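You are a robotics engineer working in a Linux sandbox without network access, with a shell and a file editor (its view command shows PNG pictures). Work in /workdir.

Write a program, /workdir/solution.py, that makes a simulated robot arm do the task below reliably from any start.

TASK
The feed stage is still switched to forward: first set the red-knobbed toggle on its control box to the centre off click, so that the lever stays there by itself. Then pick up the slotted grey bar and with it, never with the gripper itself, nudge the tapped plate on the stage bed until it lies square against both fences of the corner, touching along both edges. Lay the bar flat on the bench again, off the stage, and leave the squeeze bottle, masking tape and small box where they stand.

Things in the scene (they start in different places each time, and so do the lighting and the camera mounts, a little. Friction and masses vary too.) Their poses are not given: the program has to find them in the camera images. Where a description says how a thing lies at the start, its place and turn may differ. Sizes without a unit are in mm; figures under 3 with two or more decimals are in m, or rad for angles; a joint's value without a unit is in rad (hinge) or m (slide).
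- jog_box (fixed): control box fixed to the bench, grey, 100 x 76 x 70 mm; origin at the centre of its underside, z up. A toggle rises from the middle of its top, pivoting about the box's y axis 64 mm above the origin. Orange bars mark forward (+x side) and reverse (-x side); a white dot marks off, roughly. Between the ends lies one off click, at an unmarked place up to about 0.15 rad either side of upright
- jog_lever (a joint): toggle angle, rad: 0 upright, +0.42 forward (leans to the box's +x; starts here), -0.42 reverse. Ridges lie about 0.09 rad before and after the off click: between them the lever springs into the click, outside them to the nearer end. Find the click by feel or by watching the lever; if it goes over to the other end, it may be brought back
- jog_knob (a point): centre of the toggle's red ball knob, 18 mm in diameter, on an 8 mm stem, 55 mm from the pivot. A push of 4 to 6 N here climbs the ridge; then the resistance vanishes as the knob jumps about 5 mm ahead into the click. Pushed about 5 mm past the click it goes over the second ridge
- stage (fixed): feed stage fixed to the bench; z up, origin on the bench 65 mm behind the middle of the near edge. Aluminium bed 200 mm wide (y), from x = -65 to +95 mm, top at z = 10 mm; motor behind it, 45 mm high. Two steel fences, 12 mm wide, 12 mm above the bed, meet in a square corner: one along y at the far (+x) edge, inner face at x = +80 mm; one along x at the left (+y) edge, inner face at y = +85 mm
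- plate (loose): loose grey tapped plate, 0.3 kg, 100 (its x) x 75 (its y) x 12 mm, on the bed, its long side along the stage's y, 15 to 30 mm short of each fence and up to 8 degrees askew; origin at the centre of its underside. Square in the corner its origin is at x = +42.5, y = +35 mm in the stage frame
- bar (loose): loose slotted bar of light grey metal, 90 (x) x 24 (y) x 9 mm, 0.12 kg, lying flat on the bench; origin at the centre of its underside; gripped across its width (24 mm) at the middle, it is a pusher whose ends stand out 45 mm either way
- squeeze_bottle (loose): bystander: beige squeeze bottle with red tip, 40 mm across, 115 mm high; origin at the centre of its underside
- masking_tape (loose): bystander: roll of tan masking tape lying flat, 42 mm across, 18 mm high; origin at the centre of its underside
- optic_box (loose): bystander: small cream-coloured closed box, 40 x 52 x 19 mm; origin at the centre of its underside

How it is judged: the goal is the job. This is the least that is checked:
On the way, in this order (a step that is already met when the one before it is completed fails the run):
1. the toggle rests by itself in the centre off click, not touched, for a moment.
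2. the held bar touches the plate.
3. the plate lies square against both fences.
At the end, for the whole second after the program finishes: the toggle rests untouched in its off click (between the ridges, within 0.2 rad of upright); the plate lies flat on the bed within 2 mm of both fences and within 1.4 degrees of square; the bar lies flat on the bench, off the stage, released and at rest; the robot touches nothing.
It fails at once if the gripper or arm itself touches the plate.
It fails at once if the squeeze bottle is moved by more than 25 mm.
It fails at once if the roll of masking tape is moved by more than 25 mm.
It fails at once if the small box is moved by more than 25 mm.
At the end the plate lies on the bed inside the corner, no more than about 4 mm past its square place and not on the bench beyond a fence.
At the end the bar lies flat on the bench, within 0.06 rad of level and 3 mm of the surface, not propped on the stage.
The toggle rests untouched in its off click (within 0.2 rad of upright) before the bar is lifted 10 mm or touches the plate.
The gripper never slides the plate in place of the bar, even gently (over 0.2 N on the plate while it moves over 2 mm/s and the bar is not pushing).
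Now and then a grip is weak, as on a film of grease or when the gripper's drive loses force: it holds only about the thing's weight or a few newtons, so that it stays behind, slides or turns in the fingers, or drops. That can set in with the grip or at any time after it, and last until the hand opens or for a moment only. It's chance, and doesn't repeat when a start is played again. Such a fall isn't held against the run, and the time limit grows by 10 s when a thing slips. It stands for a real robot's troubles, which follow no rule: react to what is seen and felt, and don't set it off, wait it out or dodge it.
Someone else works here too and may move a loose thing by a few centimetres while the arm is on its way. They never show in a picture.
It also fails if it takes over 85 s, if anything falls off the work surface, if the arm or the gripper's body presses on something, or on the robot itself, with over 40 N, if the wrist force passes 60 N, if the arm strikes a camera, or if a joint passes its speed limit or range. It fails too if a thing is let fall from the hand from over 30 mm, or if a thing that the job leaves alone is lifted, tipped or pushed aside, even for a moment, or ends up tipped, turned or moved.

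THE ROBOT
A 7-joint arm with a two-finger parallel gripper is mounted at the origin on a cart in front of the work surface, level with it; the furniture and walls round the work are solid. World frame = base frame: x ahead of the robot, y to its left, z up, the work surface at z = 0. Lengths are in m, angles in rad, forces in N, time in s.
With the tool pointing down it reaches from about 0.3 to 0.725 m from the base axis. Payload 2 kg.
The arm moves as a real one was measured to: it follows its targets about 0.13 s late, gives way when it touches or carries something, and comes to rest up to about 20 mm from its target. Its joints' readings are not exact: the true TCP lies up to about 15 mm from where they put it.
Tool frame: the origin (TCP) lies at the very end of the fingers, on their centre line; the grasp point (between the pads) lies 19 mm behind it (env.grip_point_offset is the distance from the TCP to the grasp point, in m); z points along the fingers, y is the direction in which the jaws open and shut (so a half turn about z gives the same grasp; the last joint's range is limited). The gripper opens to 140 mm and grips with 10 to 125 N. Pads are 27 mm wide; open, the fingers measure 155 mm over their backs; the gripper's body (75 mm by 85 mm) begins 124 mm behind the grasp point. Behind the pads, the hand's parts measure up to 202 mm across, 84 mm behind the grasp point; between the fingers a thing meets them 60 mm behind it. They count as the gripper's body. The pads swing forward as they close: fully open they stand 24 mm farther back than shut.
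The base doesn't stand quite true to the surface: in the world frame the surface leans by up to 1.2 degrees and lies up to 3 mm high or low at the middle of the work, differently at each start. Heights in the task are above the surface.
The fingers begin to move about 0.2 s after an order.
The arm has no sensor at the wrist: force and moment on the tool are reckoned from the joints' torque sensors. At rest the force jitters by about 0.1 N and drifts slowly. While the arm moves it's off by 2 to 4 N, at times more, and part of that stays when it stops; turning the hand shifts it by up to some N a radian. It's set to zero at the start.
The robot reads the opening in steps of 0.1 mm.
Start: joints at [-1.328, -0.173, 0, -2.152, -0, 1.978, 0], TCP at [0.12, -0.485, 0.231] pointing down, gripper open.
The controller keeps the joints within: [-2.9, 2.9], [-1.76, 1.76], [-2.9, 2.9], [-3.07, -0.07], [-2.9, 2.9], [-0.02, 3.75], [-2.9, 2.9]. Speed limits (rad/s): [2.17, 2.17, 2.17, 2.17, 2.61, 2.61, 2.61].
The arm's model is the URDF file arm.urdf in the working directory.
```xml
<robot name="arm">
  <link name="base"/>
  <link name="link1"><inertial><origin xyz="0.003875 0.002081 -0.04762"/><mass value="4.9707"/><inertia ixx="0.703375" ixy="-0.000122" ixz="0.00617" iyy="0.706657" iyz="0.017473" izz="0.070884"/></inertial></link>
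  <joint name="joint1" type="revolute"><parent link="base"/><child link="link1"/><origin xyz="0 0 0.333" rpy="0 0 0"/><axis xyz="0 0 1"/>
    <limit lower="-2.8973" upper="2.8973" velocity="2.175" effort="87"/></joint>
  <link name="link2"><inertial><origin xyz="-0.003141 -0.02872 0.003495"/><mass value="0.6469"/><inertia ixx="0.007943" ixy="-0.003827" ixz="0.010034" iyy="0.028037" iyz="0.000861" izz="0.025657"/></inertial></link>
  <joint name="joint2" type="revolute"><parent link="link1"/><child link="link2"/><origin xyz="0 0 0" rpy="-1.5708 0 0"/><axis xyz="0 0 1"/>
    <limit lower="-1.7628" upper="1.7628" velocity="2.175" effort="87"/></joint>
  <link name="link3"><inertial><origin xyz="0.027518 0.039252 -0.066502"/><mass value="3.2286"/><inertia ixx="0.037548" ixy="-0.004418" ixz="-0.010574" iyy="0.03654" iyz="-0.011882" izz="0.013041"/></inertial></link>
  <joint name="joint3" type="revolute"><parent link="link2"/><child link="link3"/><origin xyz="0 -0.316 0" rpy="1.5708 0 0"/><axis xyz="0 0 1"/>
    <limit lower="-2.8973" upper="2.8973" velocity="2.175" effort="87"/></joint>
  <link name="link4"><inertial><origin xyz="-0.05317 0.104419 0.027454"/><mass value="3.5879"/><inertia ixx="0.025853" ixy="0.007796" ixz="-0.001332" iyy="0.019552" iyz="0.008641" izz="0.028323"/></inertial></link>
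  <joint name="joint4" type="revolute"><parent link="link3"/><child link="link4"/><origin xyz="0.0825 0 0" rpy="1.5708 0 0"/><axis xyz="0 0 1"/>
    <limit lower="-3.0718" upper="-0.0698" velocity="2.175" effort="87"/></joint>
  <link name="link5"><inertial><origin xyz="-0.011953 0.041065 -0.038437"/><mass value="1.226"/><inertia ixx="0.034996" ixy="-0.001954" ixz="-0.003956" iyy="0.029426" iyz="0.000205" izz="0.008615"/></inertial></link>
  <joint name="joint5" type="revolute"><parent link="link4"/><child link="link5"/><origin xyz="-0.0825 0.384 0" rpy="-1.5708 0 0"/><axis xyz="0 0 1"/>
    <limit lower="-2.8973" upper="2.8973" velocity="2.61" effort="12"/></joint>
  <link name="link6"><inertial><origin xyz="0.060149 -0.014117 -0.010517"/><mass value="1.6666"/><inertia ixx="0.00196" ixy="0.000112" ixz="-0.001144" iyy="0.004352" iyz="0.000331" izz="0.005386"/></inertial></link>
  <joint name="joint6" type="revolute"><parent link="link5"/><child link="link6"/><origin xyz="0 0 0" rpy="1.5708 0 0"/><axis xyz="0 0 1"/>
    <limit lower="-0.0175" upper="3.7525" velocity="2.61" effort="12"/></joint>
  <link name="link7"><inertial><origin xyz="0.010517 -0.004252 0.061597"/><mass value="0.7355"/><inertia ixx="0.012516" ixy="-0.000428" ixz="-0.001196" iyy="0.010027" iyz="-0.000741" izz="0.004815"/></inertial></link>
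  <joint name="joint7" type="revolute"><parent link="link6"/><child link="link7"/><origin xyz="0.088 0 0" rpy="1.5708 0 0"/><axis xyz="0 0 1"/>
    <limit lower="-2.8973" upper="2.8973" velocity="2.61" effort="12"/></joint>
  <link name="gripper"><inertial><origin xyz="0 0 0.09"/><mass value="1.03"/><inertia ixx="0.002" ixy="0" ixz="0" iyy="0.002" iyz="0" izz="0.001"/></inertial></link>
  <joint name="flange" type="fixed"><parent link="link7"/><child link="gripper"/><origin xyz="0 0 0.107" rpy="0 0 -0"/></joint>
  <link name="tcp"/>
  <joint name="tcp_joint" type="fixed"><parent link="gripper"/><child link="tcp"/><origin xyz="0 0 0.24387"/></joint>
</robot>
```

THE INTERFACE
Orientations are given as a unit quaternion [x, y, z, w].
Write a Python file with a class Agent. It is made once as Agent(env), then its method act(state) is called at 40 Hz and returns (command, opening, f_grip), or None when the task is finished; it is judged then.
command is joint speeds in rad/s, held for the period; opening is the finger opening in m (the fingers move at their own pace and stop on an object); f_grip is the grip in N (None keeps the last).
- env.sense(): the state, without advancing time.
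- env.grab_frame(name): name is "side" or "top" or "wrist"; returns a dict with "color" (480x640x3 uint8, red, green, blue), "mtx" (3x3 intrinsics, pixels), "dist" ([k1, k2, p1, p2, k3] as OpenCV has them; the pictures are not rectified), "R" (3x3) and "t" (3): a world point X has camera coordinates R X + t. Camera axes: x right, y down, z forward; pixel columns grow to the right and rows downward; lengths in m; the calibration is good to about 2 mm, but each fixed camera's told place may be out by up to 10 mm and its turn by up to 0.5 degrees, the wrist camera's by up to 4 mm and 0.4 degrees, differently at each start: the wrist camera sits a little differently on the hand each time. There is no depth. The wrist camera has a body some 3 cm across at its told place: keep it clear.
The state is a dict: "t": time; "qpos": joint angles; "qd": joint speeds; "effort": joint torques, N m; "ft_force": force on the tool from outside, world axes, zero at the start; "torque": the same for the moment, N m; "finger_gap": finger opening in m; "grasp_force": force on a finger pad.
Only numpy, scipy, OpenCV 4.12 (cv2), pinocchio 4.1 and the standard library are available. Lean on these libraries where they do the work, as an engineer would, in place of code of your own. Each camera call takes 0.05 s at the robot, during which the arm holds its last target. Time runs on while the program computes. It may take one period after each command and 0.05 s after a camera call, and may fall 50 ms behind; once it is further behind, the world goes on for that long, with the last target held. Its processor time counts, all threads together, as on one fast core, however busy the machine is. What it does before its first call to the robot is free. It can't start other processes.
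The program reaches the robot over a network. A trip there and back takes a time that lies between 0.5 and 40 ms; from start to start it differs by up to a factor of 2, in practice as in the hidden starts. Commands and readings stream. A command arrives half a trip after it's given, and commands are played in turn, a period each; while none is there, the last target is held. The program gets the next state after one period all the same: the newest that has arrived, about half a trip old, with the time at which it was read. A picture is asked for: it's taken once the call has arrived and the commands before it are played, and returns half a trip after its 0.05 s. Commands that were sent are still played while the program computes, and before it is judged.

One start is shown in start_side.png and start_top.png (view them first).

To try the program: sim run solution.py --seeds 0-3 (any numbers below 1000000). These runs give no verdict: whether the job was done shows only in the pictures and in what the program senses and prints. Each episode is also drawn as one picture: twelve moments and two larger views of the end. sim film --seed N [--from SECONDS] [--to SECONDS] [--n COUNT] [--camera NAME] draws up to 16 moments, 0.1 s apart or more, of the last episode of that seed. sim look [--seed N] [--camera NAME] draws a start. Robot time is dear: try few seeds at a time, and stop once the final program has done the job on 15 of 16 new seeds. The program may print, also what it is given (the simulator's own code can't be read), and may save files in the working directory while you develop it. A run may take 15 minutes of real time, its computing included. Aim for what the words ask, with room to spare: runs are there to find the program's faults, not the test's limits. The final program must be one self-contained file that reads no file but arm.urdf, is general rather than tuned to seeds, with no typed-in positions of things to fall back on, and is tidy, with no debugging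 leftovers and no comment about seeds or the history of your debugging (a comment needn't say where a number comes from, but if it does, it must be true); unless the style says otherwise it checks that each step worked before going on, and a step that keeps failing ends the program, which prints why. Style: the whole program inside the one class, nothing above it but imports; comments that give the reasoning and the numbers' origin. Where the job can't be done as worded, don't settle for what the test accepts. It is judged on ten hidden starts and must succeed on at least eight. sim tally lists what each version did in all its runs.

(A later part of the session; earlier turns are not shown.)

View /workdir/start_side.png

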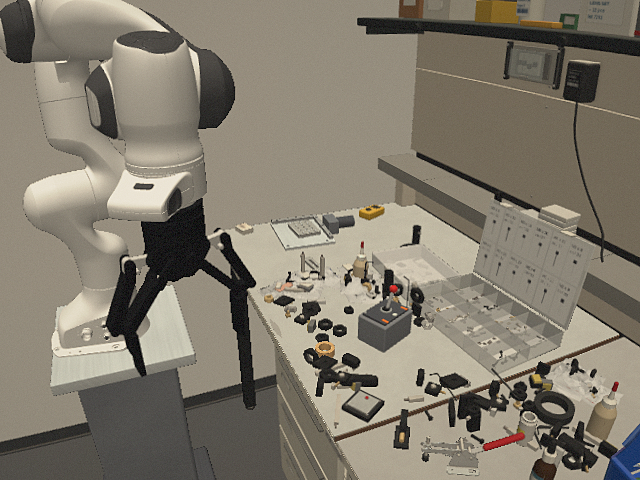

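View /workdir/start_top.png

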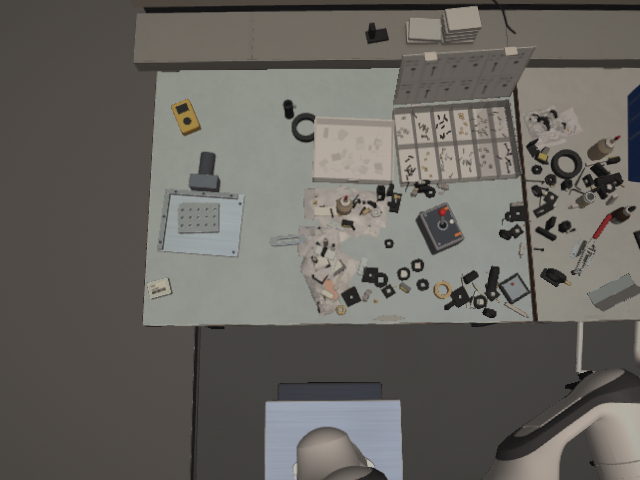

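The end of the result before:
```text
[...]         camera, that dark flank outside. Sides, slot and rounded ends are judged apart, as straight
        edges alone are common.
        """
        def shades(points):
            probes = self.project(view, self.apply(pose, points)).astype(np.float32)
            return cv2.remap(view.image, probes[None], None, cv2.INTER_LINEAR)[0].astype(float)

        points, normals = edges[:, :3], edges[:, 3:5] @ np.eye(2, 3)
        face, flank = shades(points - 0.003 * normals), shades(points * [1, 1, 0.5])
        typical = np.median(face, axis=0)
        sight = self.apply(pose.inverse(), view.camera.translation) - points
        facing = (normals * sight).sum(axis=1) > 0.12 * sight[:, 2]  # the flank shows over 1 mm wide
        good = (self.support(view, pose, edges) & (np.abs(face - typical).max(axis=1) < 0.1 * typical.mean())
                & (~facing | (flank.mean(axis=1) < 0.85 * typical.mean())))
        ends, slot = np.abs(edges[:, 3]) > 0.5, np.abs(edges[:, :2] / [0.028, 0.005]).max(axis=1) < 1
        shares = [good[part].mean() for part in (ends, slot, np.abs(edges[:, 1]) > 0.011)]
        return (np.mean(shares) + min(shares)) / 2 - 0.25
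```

```bash
cd /workdir && sim run solution.py --seeds 1016-1023 2>&1 | tail -80
```

View /workdir/pics/film_54_1008.png

```bash
cd /workdir && sed -n 290,560p solution.py
```

```bash
cd /workdir && sed -n 560,790p solution.py
```

```text
seed 1016: ran (36.7 s, 0.68 s of it while the program computed)
  peaks (forces smoothed over 0.04 s; joint_speed as a share of its limit): {'wrist_N': 11.16, 'joint_speed': 0.77}; upsets: ['bar was moved 24 mm at 10.6 s']
  printed:
    7.7 s: lever at rest at -0.01 rad, click felt at -0.01.
    35.1 s: done; widest gap to a fence 0.4 mm, bar 62 mm off the stage.
seed 1017: ran (6.75 s)
  peaks (forces smoothed over 0.04 s; joint_speed as a share of its limit): {'wrist_N': 15.79, 'joint_speed': 0.76}
  printed:
    Stopped at 5.5 s: something other than the lever blocks the fingers.
seed 1018: ran (36.64 s, 0.86 s of it while the program computed)
  peaks (forces smoothed over 0.04 s; joint_speed as a share of its limit): {'wrist_N': 9.99, 'joint_speed': 0.78}
  printed:
    7.6 s: lever at rest at 0.05 rad, click felt at 0.04.
    35.1 s: done; widest gap to a fence 0.4 mm, bar 45 mm off the stage.
seed 1019: ran (39.11 s, 0.72 s of it while the program computed)
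  peaks (forces smoothed over 0.04 s; joint_speed as a share of its limit): {'wrist_N': 10.04, 'joint_speed': 0.76}; upsets: ['bar was moved 17 mm at 11.6 s']
  printed:
    9.9 s: lever at rest at -0.13 rad, click felt at -0.12.
    37.5 s: done; widest gap to a fence 0.4 mm, bar 45 mm off the stage.
seed 1020: ran (37.43 s, 0.89 s of it while the program computed)
  peaks (forces smoothed over 0.04 s; joint_speed as a share of its limit): {'wrist_N': 14.24, 'joint_speed': 0.76}
  printed:
    7.6 s: lever at rest at 0.11 rad, click felt at 0.09.
    35.8 s: done; widest gap to a fence 0.1 mm, bar 130 mm off the stage.
seed 1021: ran (35.54 s, 0.76 s of it while the program computed)
  peaks (forces smoothed over 0.04 s; joint_speed as a share of its limit): {'wrist_N': 10.48, 'joint_speed': 0.78}
  printed:
    6.5 s: lever at rest at 0.12 rad, click felt at 0.12.
    34.0 s: done; widest gap to a fence 0.2 mm, bar 30 mm off the stage.
seed 1022: ran (1.4 s)
  peaks (forces smoothed over 0.04 s; joint_speed as a share of its limit): {'wrist_N': 0.07, 'joint_speed': 0.0}
  printed:
    Stopped at 0.0 s: the top camera shows no plate.
seed 1023: ran (48.28 s, 0.87 s of it while the program computed)
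  peaks (forces smoothed over 0.04 s; joint_speed as a share of its limit): {'wrist_N': 9.08, 'joint_speed': 0.76}; upsets: ['bar was moved 34 mm at 10.8 s']
  printed:
    9.4 s: lever at rest at -0.08 rad, click felt at -0.08.
    46.7 s: done; widest gap to a fence 0.3 mm, bar 20 mm off the stage.
seed 1016 drawn, picture: /workdir/pics/film_62_1016.png
seed 1017 drawn, picture: /workdir/pics/film_62_1017.png
seed 1018 drawn, picture: /workdir/pics/film_62_1018.png
seed 1019 drawn, picture: /workdir/pics/film_62_1019.png
seed 1020 drawn, picture: /workdir/pics/film_62_1020.png
seed 1021 drawn, picture: /workdir/pics/film_62_1021.png
seed 1023 drawn, picture: /workdir/pics/film_62_1023.png
8 run
```

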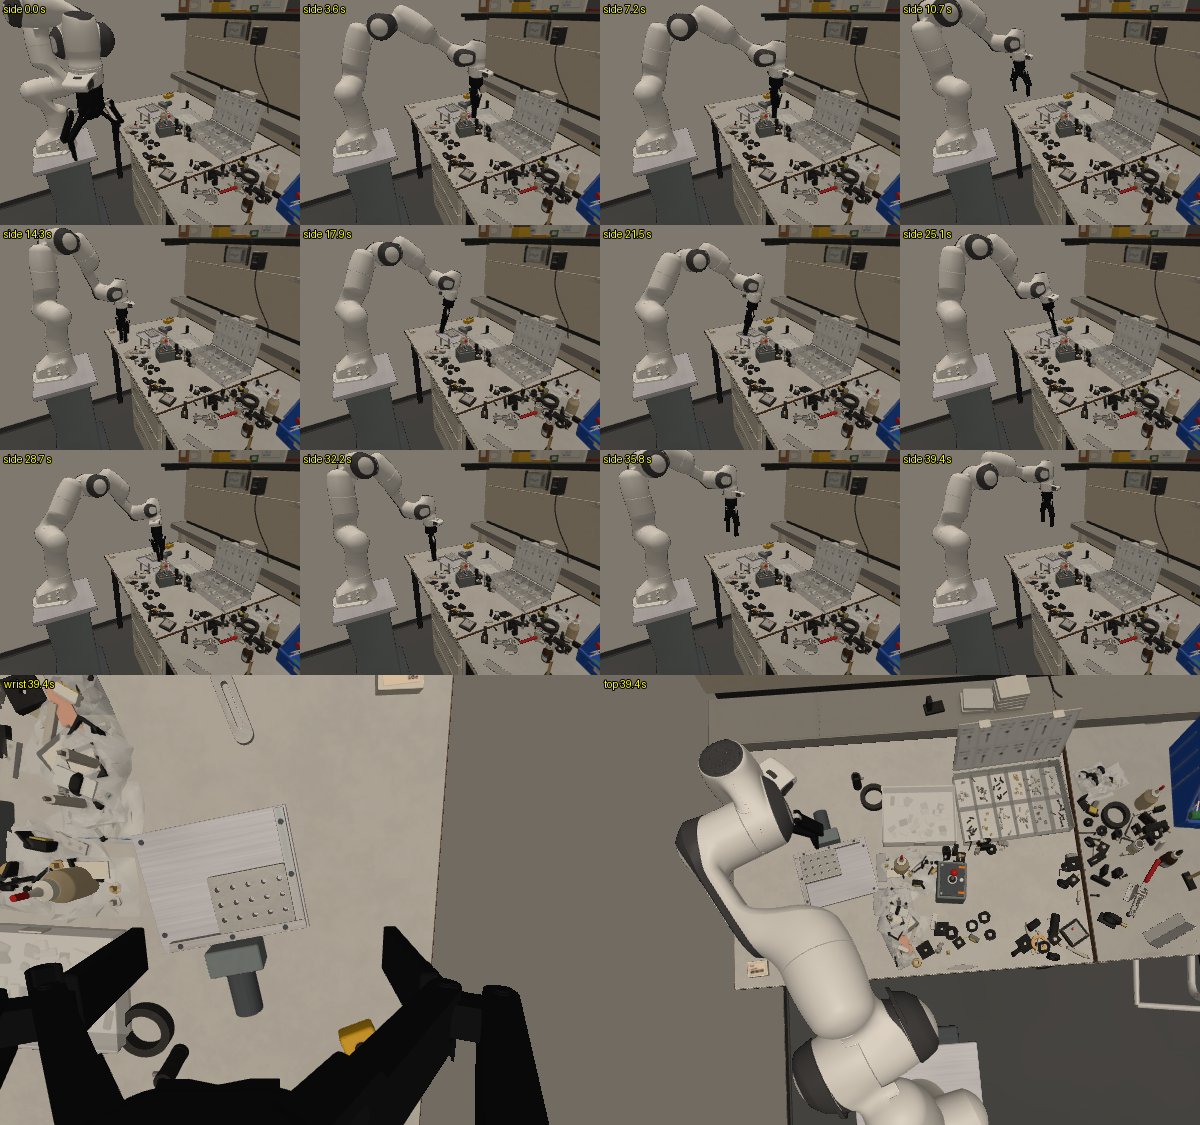

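```text

    def choose_grasp(self, bar):
        """The first grasp whose fingers land on nothing higher than what the bar lies on.

        Across the middle if possible; for a bar that lies on or against the stage, nearer to an end
        or by both ends. Fingers go over the plate only if the bar is on it, and then don't touch down.
        """
        across = [(x, y, 0.0) for x in (0, 0.012, -0.012, 0.024, -0.024) for y in (0, 0.004, -0.004)]
        by_ends = [(0.0, y, np.pi / 2) for y in (0, 0.008, -0.008, 0.014, -0.014)]
        for over_plate in (False, True):
            for x, y, turn in across + by_ends:
                place, half = bar * self.pose(x, y, 0, turn), self.BAR_HALF if turn else self.BAR_R
                # A fingertip is 7 mm thick; 2 mm are added all round.
                tips = self.apply(place, [[u, sign * (half + self.STRADDLE + v), 0]
                                          for u in np.linspace(-1, 1, 5) * (self.PAD_HALF + 0.002)
                                          for v in (-0.002, 0.009) for sign in (1, -1)])
                span = self.BAR_HALF if turn else self.PAD_HALF
                under = self.floor_height(self.apply(bar, [[x + u, 0, 0] for u in np.linspace(-span, span, 7)])).max()
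                if self.floor_height(tips).max() <= under and (over_plate or self.plate_distance(tips) > 0.003):
                    place.translation = np.r_[place.translation[:2], self.stage.translation[2] + under]
                    central = x == 0 and turn == 0
                    return SimpleNamespace(place=place, turn=turn, half=half, over_plate=over_plate, central=central)
        raise self.Failed("there is no room for the fingers beside the bar")

    @staticmethod
    def pad_setback(gap):
        """The pads swing on an arc; this radius gives the 24 mm stated for the full opening."""
        return 0.114 - np.sqrt(0.114**2 - (gap / 2) ** 2)

    def pick_up(self, bar):
        """Lifts the bar; true if it is held so that it can be pushed with."""
        grasp = self.choose_grasp(bar)
        self.opening, self.grip = 2 * (grasp.half + self.STRADDLE), 20.0
        yield from self.move(self.over(grasp.place, self.HIGH_Z - 0.01, self.ref[3]))
        yield from self.fingers_between(0.0, self.opening + 0.03)
        yield from self.move(self.over(grasp.place, 0.035, self.ref[3]), speed=0.25)
        view = yield from self.look()
        if self.stage_clearance(bar) < 0.02:
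            self.measure_stage(view, required=False)
        closer = self.find_bar(view, bar.translation, (0.06, 0.06))
        bar = bar if closer is None else closer  # the fingers may hide the only end that the litter leaves bare
        grasp = self.choose_grasp(bar)
        self.opening = 2 * (grasp.half + self.STRADDLE)
        setback, setback_shut = self.pad_setback(self.opening), self.pad_setback(2 * grasp.half - 0.004)

        spot = self.over(grasp.place, 0.035, self.ref[3])
        yield from self.move(spot)
        yield from self.fingers_between(self.opening - 0.003, self.opening + 0.003)
        floor = grasp.place.translation[2]
        yield from self.move(np.r_[spot[:2], floor + 0.017 - setback, spot[3:]], speed=0.1)
        if not grasp.over_plate:  # the bar is only 9 mm thick, so the height is taken by feel
            floor = (yield from self.touch_down(0.035)) + setback
        room = 0.004 if grasp.over_plate else 0.0015
        yield from self.move(np.r_[spot[:2], floor + room - setback_shut, spot[3:]], speed=0.03)
        yield from self.settle()

        self.opening, self.grip = 0.0, 55.0
        yield from self.wait(0.55)  # 0.2 s until the fingers start, then the way and the squeeze
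        hand = self.hand()
        lean = (hand.rotation.T @ self.stage.rotation[:, 2])[0]  # of the bench against the fingers
        along = (hand.inverse() * bar).translation[0]
        self.held = self.pose(along, 0, floor - hand.translation[2], 0, lean) * self.pose(0, 0, 0, grasp.turn)
        self.working = grasp.central and self.stage_clearance(bar) > 0.002
        self.check_hold()
        yield from self.move(self.shifted([0, 0, 0.035]), speed=0.12)
        if self.working:
            self.measure_hold((yield from self.look()), 0.007)
        return self.working

    def fingers_between(self, low, high):
        for _ in range(60):
            if low <= self.state["finger_gap"] <= high:
                return
            yield
        raise self.Failed("the fingers do not move as ordered")

    def touch_down(self, reach):
        """Goes down until the hand both feels a push and falls behind; returns the TCP's height there."""
        relaxed = self.integral.copy()
        idle = yield from self.mean_force()
        for _ in range(round(reach / 0.025 / self.DT)):
            self.ref = self.shifted([0, 0, -0.025 * self.DT])
            yield
            self.check_hold()
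            height = self.hand().translation[2]
            if self.force()[2] - idle[2] > 3.5 and height - self.ref[2] > 0.003:
                self.restart(np.r_[self.ref[:2], height, self.ref[3:]], relaxed)
                return height
        raise self.Failed("the hand feels no surface where the camera shows one")

    def check_hold(self):
        """Squeezed with 55 N, the 24 mm bar reads as 20 mm."""
        if self.held is not None and self.state["finger_gap"] < 0.012:
            self.held, self.working = None, False
            raise self.Slipped("the bar is not between the fingers")
        if self.working and (self.state["finger_gap"] > 0.026 or self.state["grasp_force"] < 15):
            raise self.Slipped("the grip on the bar has given way")

    def measure_hold(self, view, tolerance):
        """Finds the bar's nose in the picture: a greasy grip lets it slide with no sign in the fingers."""
        nose = self.bar_edges[self.bar_edges[:, 0] > 0.022]
        expected = view.hand * self.held
        rough = self.search(view, expected, nose, (0.012, 0.002), [0.0], 0.0006)[0]
        pose, = self.fit(view, [nose], lambda p: [rough * self.pose(p[0], p[1], 0, 0)], [0.003, 0.002], (3, 2))
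        slide = (expected.inverse() * pose).translation[0]
        self.held = self.held * self.pose(slide, 0, 0, 0)
        in_place = abs(slide) < tolerance and abs(self.held.translation[0]) < 0.009
        if not in_place or self.support(view, pose, nose).mean() < 0.4:
            raise self.Slipped("the bar has moved in the fingers")

    def stage_clearance(self, bar):
        """Distance from the bar to the bed and the motor behind it."""
        axis = np.outer(np.linspace(-1, 1, 9), [self.BAR_HALF - self.BAR_R, 0, 0])
        local = self.apply(self.stage.inverse() * bar, axis)[:, :2]
        beyond = np.maximum(np.abs(local - [0.07, 0]) - [0.135, 0.1], 0)  # x from -65 to 205 mm, y within 100
        return np.linalg.norm(beyond, axis=1).min() - self.BAR_R

    def resting_place(self, bar):
        """Where the bar lay is known to be free; the place is only eased away from the stage."""
        away = (bar.translation - self.stage.translation) * [1, 1, 0]
        while self.stage_clearance(bar) < 0.02:
            bar = pin.SE3(bar.rotation, bar.translation + 0.003 * away / np.linalg.norm(away))
        return pin.SE3(bar.rotation, np.r_[bar.translation[:2], self.stage.translation[2]])

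    def put_down(self, home):
        """Lays the bar at `home` if it is still held, and returns where to expect it."""
        self.working = False
        try:
            if self.held is not None:
                spot = self.over(home * self.pose(0, 0, 0, self.yaw_of(self.held)), 0.025, self.ref[3])
                spot[:3] -= self.held.translation[0] * self.unit(spot[3])
                yield from self.carry(spot)
                yield from self.touch_down(0.045)
                self.held, self.opening = None, self.state["finger_gap"] + 0.004 + 2 * self.STRADDLE
                yield from self.fingers_between(self.opening - 0.002, np.inf)
                yield from self.move(self.shifted([0, 0, 0.03]), speed=0.15)
                return home
        except self.Slipped as why:
            print(f"{self.state['t']:.1f} s: {why}.")
        return self.pose(*self.on_floor(self.ref[:3]), self.ref[3])

    def carry(self, goal):
        """Travels low and round the plate, so that a fall does little harm; high only past tall things."""
        right, left = self.apply(self.plate, (self.PLATE_HALF + 0.045) * [[-1, -1], [-1, 1]] @ np.eye(2, 3))
        options = []
        for corners in ([], [right], [left], [right, left], [left, right]):
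            route = np.array([self.ref[:3], *corners, goal[:3]])
            line = np.linspace(route[:-1], route[1:], 20).reshape(-1, 3)
            done = np.r_[0, np.cumsum(np.linalg.norm(np.diff(route[:, :2], axis=0), axis=1) + 1e-6)]
            options.append((self.plate_distance(line) < 0.025, done[-1], route, line, done))
        _, length, route, line, done = min(options, key=lambda option: option[:2])
        if self.tall_distance(line) < 0.085:  # the turning bar sweeps 47 mm, the bottle's radius is 20
            height = self.HIGH_Z
        else:
            height = self.CARRY_Z + 0.02 * (self.floor_height(line).max() > self.BED_Z)
        route[:, 2] = self.stage.translation[2] + height
        turns = self.ref[3:] + np.outer(done / length, goal[3:] - self.ref[3:])
        yield from self.move(*np.c_[route, turns], goal, speed=0.22)

    def tall_distance(self, points):
        axes = self.apply(self.stage, self.tall * [1, 1, 0])
        return np.linalg.norm(points[:, None, :2] - axes[:, :2], axis=2).min()

    def plate_distance(self, points):
        return (np.abs(self.apply(self.plate.inverse(), points)[:, :2]) - self.PLATE_HALF).max(axis=1).min()

    # ------------------------------------------------------------------ plate

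    def gaps(self):
        """Gaps at both ends of the plate's edge: one row for the far fence, one for the left fence."""
        corners = (self.PLATE_HALF * [[1, -1], [1, 1], [-1, 1]]) @ np.eye(2, 3)
        gap = self.FENCES - self.apply(self.stage.inverse() * self.plate, corners)[:, :2]
        return np.array([gap[:2, 0], gap[1:, 1]])

    def square_plate(self):
        """The long edge goes to the far fence first; the plate then slides along it into the corner."""
        for _ in range(6):
            open_sides = np.flatnonzero(self.gaps().max(axis=1) > self.SEATED)
            if not len(open_sides):
                return
            yield from self.push(open_sides[0])
        raise self.Failed("the plate does not seat in the corner")

    def push_ref(self, axis, slant, standoff, lift):
        """Hand pose that holds the bar's nose `standoff` short of the edge that faces away from the fence."""
        ahead, left = np.eye(3)[axis], np.cross([0, 0, 1], np.eye(3)[axis])
        on_bed = self.stage.inverse() * self.plate
        skew = self.yaw_of(on_bed)
        if self.gaps()[1 - axis].max() < 0.003 and abs(skew) < 0.02:
            offset = -0.008 * np.eye(3)[1 - axis]  # turns the leading corner into the fence it slides along
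        else:
            offset = np.clip(0.17 * skew, -0.02, 0.02) * left  # behind the lagging corner, to take out the skew
        edge = offset - self.PLATE_HALF[axis] * ahead
        normal = self.yaw_of(self.plate) + axis * np.pi / 2
        heading = self.yaw_of(self.stage) + axis * np.pi / 2 + slant
        roughly = self.apply(self.plate, edge - self.BAR_HALF * ahead)
        ref = self.hand_ref(roughly, heading, self.PUSH_PITCH, upper=axis == 0)
        # The centre of the nose's rounding. At a slant the nose touches as early as a square end would.
        reach = self.BAR_R * (abs(np.cos(ref[3] - normal)) + abs(np.sin(ref[3] - normal)))
        nose = self.apply(on_bed, edge - (reach + standoff) * ahead)
        nose[2] = self.BED_Z + 0.004 + self.BAR_R * np.sin(self.PUSH_PITCH) + lift  # its tip 4 mm over the bed
        in_hand = self.apply(self.held, [self.BAR_HALF - self.BAR_R, 0, 0])
        ref[:3] = self.apply(self.stage, nose) - self.pose(*ref).rotation @ in_hand
        return ref

    def push_slant(self, axis):
        """The least turn about the nose that keeps tail and fingers 20 mm from the bottle, else the roomiest."""
        rim = [[x, y, 0] for x in (-self.BAR_HALF, -0.03) for y in (-self.BAR_R, 0, self.BAR_R)]
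        rim += [[-self.PAD_HALF, -0.03, 0], [-self.PAD_HALF, 0.03, 0]]
        room = {slant: self.tall_distance(self.apply(self.pose(*self.push_ref(axis, slant, 0.008, 0)), rim))
                for slant in (0.0, -0.2, 0.2, -0.35, 0.35, -0.5, 0.5, -0.65, 0.65)}
        return max(room, key=lambda slant: min(room[slant], 0.04))

    def observe(self):
        view = yield from self.look()
        self.check_hold()
        self.measure_hold(view, 0.003)
        self.measure_stage(view)
        return view

    def push(self, axis):
        """Pushes the plate to the far (axis 0) or left (axis 1) fence, with the camera facing it."""
        slant = self.push_slant(axis)
        yield from self.carry(self.push_ref(axis, slant, 0.008, 0.025))
        for _ in range(3):  # the plate, too, may have been moved
            yield from self.observe()
            above = self.push_ref(axis, slant, 0.006, 0.025)
            if np.linalg.norm(above[:2] - self.ref[:2]) < 0.01:
                break
            slant = self.push_slant(axis)
            yield from self.carry(self.push_ref(axis, slant, 0.008, 0.025))
        else:
            raise self.Failed("the plate does not stay in one place")
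        yield from self.move(above, self.push_ref(axis, slant, 0.006, 0.0), speed=0.08)

        ahead, aside = (self.unit(self.yaw_of(self.stage) + k * np.pi / 2) for k in (axis, 1 - axis))
        # Drifting towards the other fence lets the nose's friction keep the plate against it.
        direction = ahead + 0.2 * (self.gaps()[1 - axis].max() < 0.003) * aside
        nose = [[self.BAR_HALF - self.BAR_R, 0, 0]]
        pads = [[self.PAD_HALF, -0.019, 0], [self.PAD_HALF, 0.019, 0]]
        for _ in range(8):
            hand = (yield from self.observe()).hand
            slack = self.plate_distance(self.apply(hand * self.held, nose)) - self.BAR_R
            if slack < -0.004:  # as when the bar has tipped up in the fingers
                raise self.Slipped("the bar's nose is on the plate, not behind it")
            needed = max(slack, 0) + self.gaps()[axis].max() + 0.004
            # Even if the bar slid back all the while, a stroke would end with the pads 6 mm short of the plate.
            longest = min(0.025, self.plate_distance(self.apply(hand, pads)) - 0.006)
            if needed <= longest:
                yield from self.stroke(direction, needed, 0.4)
                break
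            if (yield from self.stroke(direction, min(longest, max(needed - 0.01, 0.003)), 0.0)):
                break
        yield from self.move(self.shifted(-0.006 * ahead), self.shifted([0, 0, 0.03] - 0.008 * ahead), speed=0.1)
        yield from self.observe()

    def stroke(self, direction, length, dwell):
        """Pushes at 25 mm/s, then leans on for `dwell`; true if blocked. Sliding takes only a newton or two."""
        relaxed = self.integral.copy()
        idle = yield from self.mean_force()
        blocked, lag = False, 0.0
        for step in [0.025 * self.DT] * round(length / 0.025 / self.DT) + [0.0] * round(dwell / self.DT):
            self.ref = self.shifted(step * direction)
            yield
            self.check_hold()
            lag = (self.ref[:3] - self.hand().translation) @ direction
            blocked = (idle - self.force()) @ direction > 7.0 and lag > 0.002
            if blocked:
                break
        if blocked or dwell:
            self.restart(self.shifted(-lag * direction), relaxed)
```

```text
            self.restart(self.shifted(-lag * direction), relaxed)
        return blocked

    # ------------------------------------------------------------------ arm

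    def hand(self, q=None):
        pin.framesForwardKinematics(self.model, self.data, self.q if q is None else q)
        tool = self.data.oMf[self.tcp]
        return pin.SE3(tool.rotation @ self.TOOL_IN_HAND, tool.translation)

    def hand_ref(self, point, heading, pitch=0.0, upper=False):
        """The nearest possible heading; `upper` picks the far side of the last joint's blind arc."""
        azimuth = np.arctan2(point[1], point[0])
        turn = (heading - azimuth) % (2 * np.pi)
        if upper and turn < np.pi:
            turn += 2 * np.pi
        return np.r_[point, azimuth + np.clip(turn, self.BLIND_ARC, 2 * np.pi - self.BLIND_ARC), pitch]

    def shifted(self, offset):
        return self.ref + np.r_[offset, 0.0, 0.0]

    def raised(self, height):
        return self.shifted([0, 0, max(height - self.ref[2], 0.0)])

    def restart(self, ref, integral):
        """Ends a contact: the wanted pose jumps, and the torque built up against the obstacle is dropped."""
        self.ref, self.integral = ref, integral
        self.plan.extend([self.solve_ik(ref, self.plan[-1])] * 3)

    def jacobian(self, q, frame):
        return pin.computeFrameJacobian(self.model, self.data, q, frame, pin.LOCAL_WORLD_ALIGNED)

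    def solve_ik(self, ref, q):
        """Newton steps from a nearby posture; keeping joint 3 at zero settles the spare freedom."""
        goal = self.pose(*ref)
        for _ in range(3):
            now = self.hand(q)
            error = np.r_[goal.translation - now.translation, pin.log3(goal.rotation @ now.rotation.T), -q[2]]
            jac = np.vstack([self.jacobian(q, self.tcp), np.eye(7)[2]])
            q = q + np.linalg.solve(jac.T @ jac + 1e-4 * np.eye(7), jac.T @ error)
        return np.clip(q, self.model.lowerPositionLimit + 0.08, self.model.upperPositionLimit - 0.08)

    def track(self):
        """Joint speeds that make the soft, sticky arm follow `self.ref` to a millimetre or two.

        The target is set off by the spring deflection that damping, inertia and friction need,
        and a PID loop does the rest. Higher gains would ring at long network delays.
        """
        self.plan.append(self.solve_ik(self.ref, self.plan[-1]))
        older, old, new = self.plan
        speed = (new - old) / self.DT
        accel = np.clip((new - 2 * old + older) / self.DT**2, -10, 10)
        error = older - self.q  # command and reading together take about two periods
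        accel += 7.0 * ((old - older) / self.DT - self.state["qd"])  # damps the loop
        jac = self.jacobian(new, self.flange)
        stiffness = jac.T @ self.FLANGE_K @ jac + self.JOINT_K
        damping = jac.T @ self.FLANGE_D @ jac + self.JOINT_D
        self.integral = np.clip(self.integral + 4.0 * self.DT * stiffness @ error, -9, 9)
        torque = (damping @ speed + pin.crba(self.model, self.data, new) @ accel
                  + 0.6 * self.FRICTION * np.tanh(speed / 0.01) + self.integral)
        wanted = np.clip(new + error + np.linalg.solve(stiffness, torque),
                         self.model.lowerPositionLimit + 0.02, self.model.upperPositionLimit - 0.02)
        command = np.clip((wanted - self.target) / self.DT, -self.COMMAND_LIMIT, self.COMMAND_LIMIT)
        self.target = self.target + command * self.DT
        return command

    def path(self, stops, speed):
        """Straight lines through the stops, timed by hand and joint speeds, with the corners rounded."""
        refs, times, q = [self.ref], [0.0], self.plan[-1]
        for stop in stops:
            length = np.linalg.norm(stop[:3] - refs[-1][:3])
            seconds = max(length / speed, np.sqrt(length / 1.5), 1e-3)  # short hops go slower
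            for ref in np.linspace(refs[-1], stop, 11)[1:]:
                before, q = q, self.solve_ik(ref, q)
                refs.append(ref)
                times.append(times[-1] + max(seconds / 10, (np.abs(q - before) / self.CRUISE).max()))
        size = int(np.clip(times[-1] / self.DT, 6, 18))
        window = np.hanning(size + 2)[1:-1]
        clock = np.arange(2 - size, times[-1] / self.DT + size) * self.DT
        return np.column_stack([np.convolve(np.interp(clock, times, column), window / window.sum(), "valid")
                                for column in np.transpose(refs)])

    def move(self, *stops, speed=0.4):
        """Follows a path; if the bar slips on the way, the hand eases to a stop first."""
        for ref in self.path(stops, speed):
            step, self.ref = ref - self.ref, ref
            yield
            try:
                self.check_hold()
            except self.Slipped:
                for share in np.linspace(0.8, 0, 5):
                    self.ref = self.ref + share * step
                    yield
                raise

    def wait(self, seconds):
        for _ in range(round(seconds / self.DT)):
            yield

    def settle(self):
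        for tick in range(30):
            yield
            off = np.linalg.norm(self.hand().translation - self.ref[:3])
            if tick >= 3 and np.abs(self.state["qd"]).max() < 0.015 and off < 0.002:
                return

    def force(self):
        return np.array(self.state["ft_force"])

    def mean_force(self):
        """The force reading carries an offset from every move, so each contact gets its own zero."""
        readings = []
        for _ in range(4):
            yield
            readings.append(self.force())
        return np.mean(readings, axis=0)

    # ------------------------------------------------------------------ geometry

    @staticmethod
    def pose(x, y, z, yaw, pitch=0.0, roll=0.0):
        return pin.SE3(pin.rpy.rpyToMatrix(roll, pitch, yaw), np.array([x, y, z], float))

    @staticmethod
    def apply(pose, points):
        return np.asarray(points, float) @ pose.rotation.T + pose.translation

    @staticmethod
    def yaw_of(pose):
        return np.arctan2(pose.rotation[1, 0], pose.rotation[0, 0])

    @staticmethod
    def unit(angle):
        return np.array([np.cos(angle), np.sin(angle), 0.0])

    def floor_height(self, points):
        """How far motor, fences, plate or bed stand above the bench under each point."""
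        x, y, _ = self.apply(self.stage.inverse(), points).T
        bed = (np.abs(x - 0.015) < 0.08) & (np.abs(y) < 0.1)
        plate = (np.abs(self.apply(self.plate.inverse(), points)[:, :2]) < self.PLATE_HALF).all(axis=1)
        motor = (np.abs(x - 0.15) < 0.055) & (np.abs(y) < 0.036)  # its footprint as seen in pictures
        fence = bed & ((x > self.FENCES[0]) | (y > self.FENCES[1]))
        return np.select([motor, fence | plate, bed], [0.045, self.TOP_Z, self.BED_Z], 0.0)

    def on_floor(self, point):
        """The stage's apparent lean is partly the hand's own, so it is not carried out over the bench."""
        return np.r_[point[:2], self.stage.translation[2] + self.floor_height([point])[0]]

    @staticmethod
    def outline(centre, half, radius, spacing, hollow=False, painted=False):
        """Rows (x, y, z, nx, ny, painted) round a rounded rectangle, the normals leaving the material."""
        angles = np.linspace(0, np.pi / 2, 9) + np.arange(4)[:, None] * np.pi / 2
        normals = np.stack([np.cos(angles), np.sin(angles)], axis=2)
        points = (np.array(half) - radius) * np.array([[[1, 1]], [[-1, 1]], [[-1, -1]], [[1, -1]]]) + radius * normals
        ring = np.concatenate([points, normals], axis=2).reshape(-1, 4)
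        ring = np.vstack([ring, ring[:1]])
        along = np.r_[0, np.cumsum(np.linalg.norm(np.diff(ring[:, :2], axis=0), axis=1) + 1e-9)]
        places = np.linspace(0, along[-1], round(along[-1] / spacing), endpoint=False)
        x, y, nx, ny = (np.interp(places, along, column) for column in ring.T)
        sign, ones = -1 if hollow else 1, np.ones_like(x)
        return np.c_[x + centre[0], y + centre[1], ones * centre[2], sign * nx, sign * ny, ones * painted]

    def build_outlines(self):
        """Upper edges of the parts. Slot, holes, screws and fence lengths are as measured in pictures."""
        self.bar_edges = np.vstack([
            self.outline((0, 0, self.BAR_Z), (self.BAR_HALF, self.BAR_R), self.BAR_R, 0.002),
            self.outline((0, 0, self.BAR_Z), (0.0275, 0.004), 0.004, 0.002, hollow=True)])
        # The plate's pose is taken at bench level, like the stage's, with its long side along y.
        rim = self.outline((0, 0, self.TOP_Z), self.PLATE_HALF, 0.002, 0.003)
        holes = [self.outline((x, y, self.TOP_Z), (0.003, 0.003), 0.003, 0.0016, hollow=True)
                 for x, y, _ in self.HOLES]
        fences = [self.outline((0.086, 0.006, self.TOP_Z), (0.006, 0.091), 0.001, 0.004),
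                  self.outline((0.009, 0.091, self.TOP_Z), (0.071, 0.006), 0.001, 0.004)]
        screws = [self.outline(screw, (0.0035, 0.0035), 0.0035, 0.0012, hollow=True, painted=True)
                  for screw in self.SCREWS]
        bed = self.outline((0.015, 0, self.BED_Z), (0.08, 0.1), 0.002, 0.004)
        bed = bed[(bed[:, 3] < -0.9) | (bed[:, 4] < -0.9)]  # the two sides without a fence
        self.stage_edges, self.plate_edges = np.vstack([*fences, *screws, bed]), np.vstack([rim, *holes])
        # Where plate and fence meet their edges merge, so the last refinement does without them.
        self.lone_edges = [np.vstack([*screws, bed]), np.vstack(holes)]
        self.screw_edges = np.vstack(screws)

    # ------------------------------------------------------------------ cameras

    def grab(self, name):
        shot = self.env.grab_frame(name)
        matrix = np.array(shot["mtx"])
        image = cv2.undistort(shot["color"], matrix, np.array(shot["dist"]))
        camera, hand = pin.SE3(np.array(shot["R"]), np.ravel(shot["t"])).inverse(), None
        if name == "wrist":
            if self.mount is None:
                self.mount = self.hand().inverse() * camera
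            hand = camera * self.mount.inverse()
            camera.translation = camera.translation + hand.rotation @ self.mount_error
        return SimpleNamespace(image=image, matrix=matrix, camera=camera, hand=hand, slopes=None)

    def look(self):
        yield from self.settle()
        return self.grab("wrist")

    def project(self, view, points):
        pixels = self.apply(view.camera.inverse(), points) @ view.matrix.T
        return pixels[..., :2] / pixels[..., 2:]

    @staticmethod
    def rays(view, pixels):
        pixels = np.reshape(pixels, (-1, 2))
        return np.c_[pixels, np.ones(len(pixels))] @ np.linalg.inv(view.matrix).T @ view.camera.rotation.T

    @staticmethod
    def plan_view(view, image, plane, half, step):
        """The image resampled on a pose's x-y plane, `half` pixels each way; x along the columns."""
        local = view.camera.inverse() * plane
        to_plane = step * np.array([[1, 0, -half[0]], [0, 1, -half[1]], [0, 0, 1 / step]])
        warp = view.matrix @ np.c_[local.rotation[:, :2], local.translation] @ to_plane
        return cv2.warpPerspective(image, warp, (2 * half[0] + 1, 2 * half[1] + 1),
                                   flags=cv2.WARP_INVERSE_MAP | cv2.INTER_LINEAR)

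    def calibrate_mount(self, view):
        """Corrects the wrist camera's told place by the open fingertips, whose place in the hand is known."""
        gap = self.state["finger_gap"]
        z = self.pad_setback(gap)
        inner = [[x, side * gap / 2, z, 0, side, 1] for side in (1, -1) for x in np.linspace(-0.011, 0.011, 12)]
        front = [[0.013, side * (gap / 2 + y), z, -1, 0, 1] for side in (1, -1) for y in np.linspace(0.001, 0.005, 8)]
        tips = np.array(inner + front)  # like painted marks, they are dark on the side the normal points to
        rough = self.search(view, view.hand, tips, (0.008, 0.008), [0.0], 0.0008)[0]
        seen, = self.fit(view, [tips], lambda p: [rough * self.pose(*p, 0)], [0.005] * 3, (6, 3, 2))
        self.mount_error = -(view.hand.inverse() * seen).translation
        if self.support(view, seen, tips).mean() < 0.75 or np.linalg.norm(self.mount_error) > 0.009:
            raise self.Failed("the fingertips are not where the wrist camera should see them")
```

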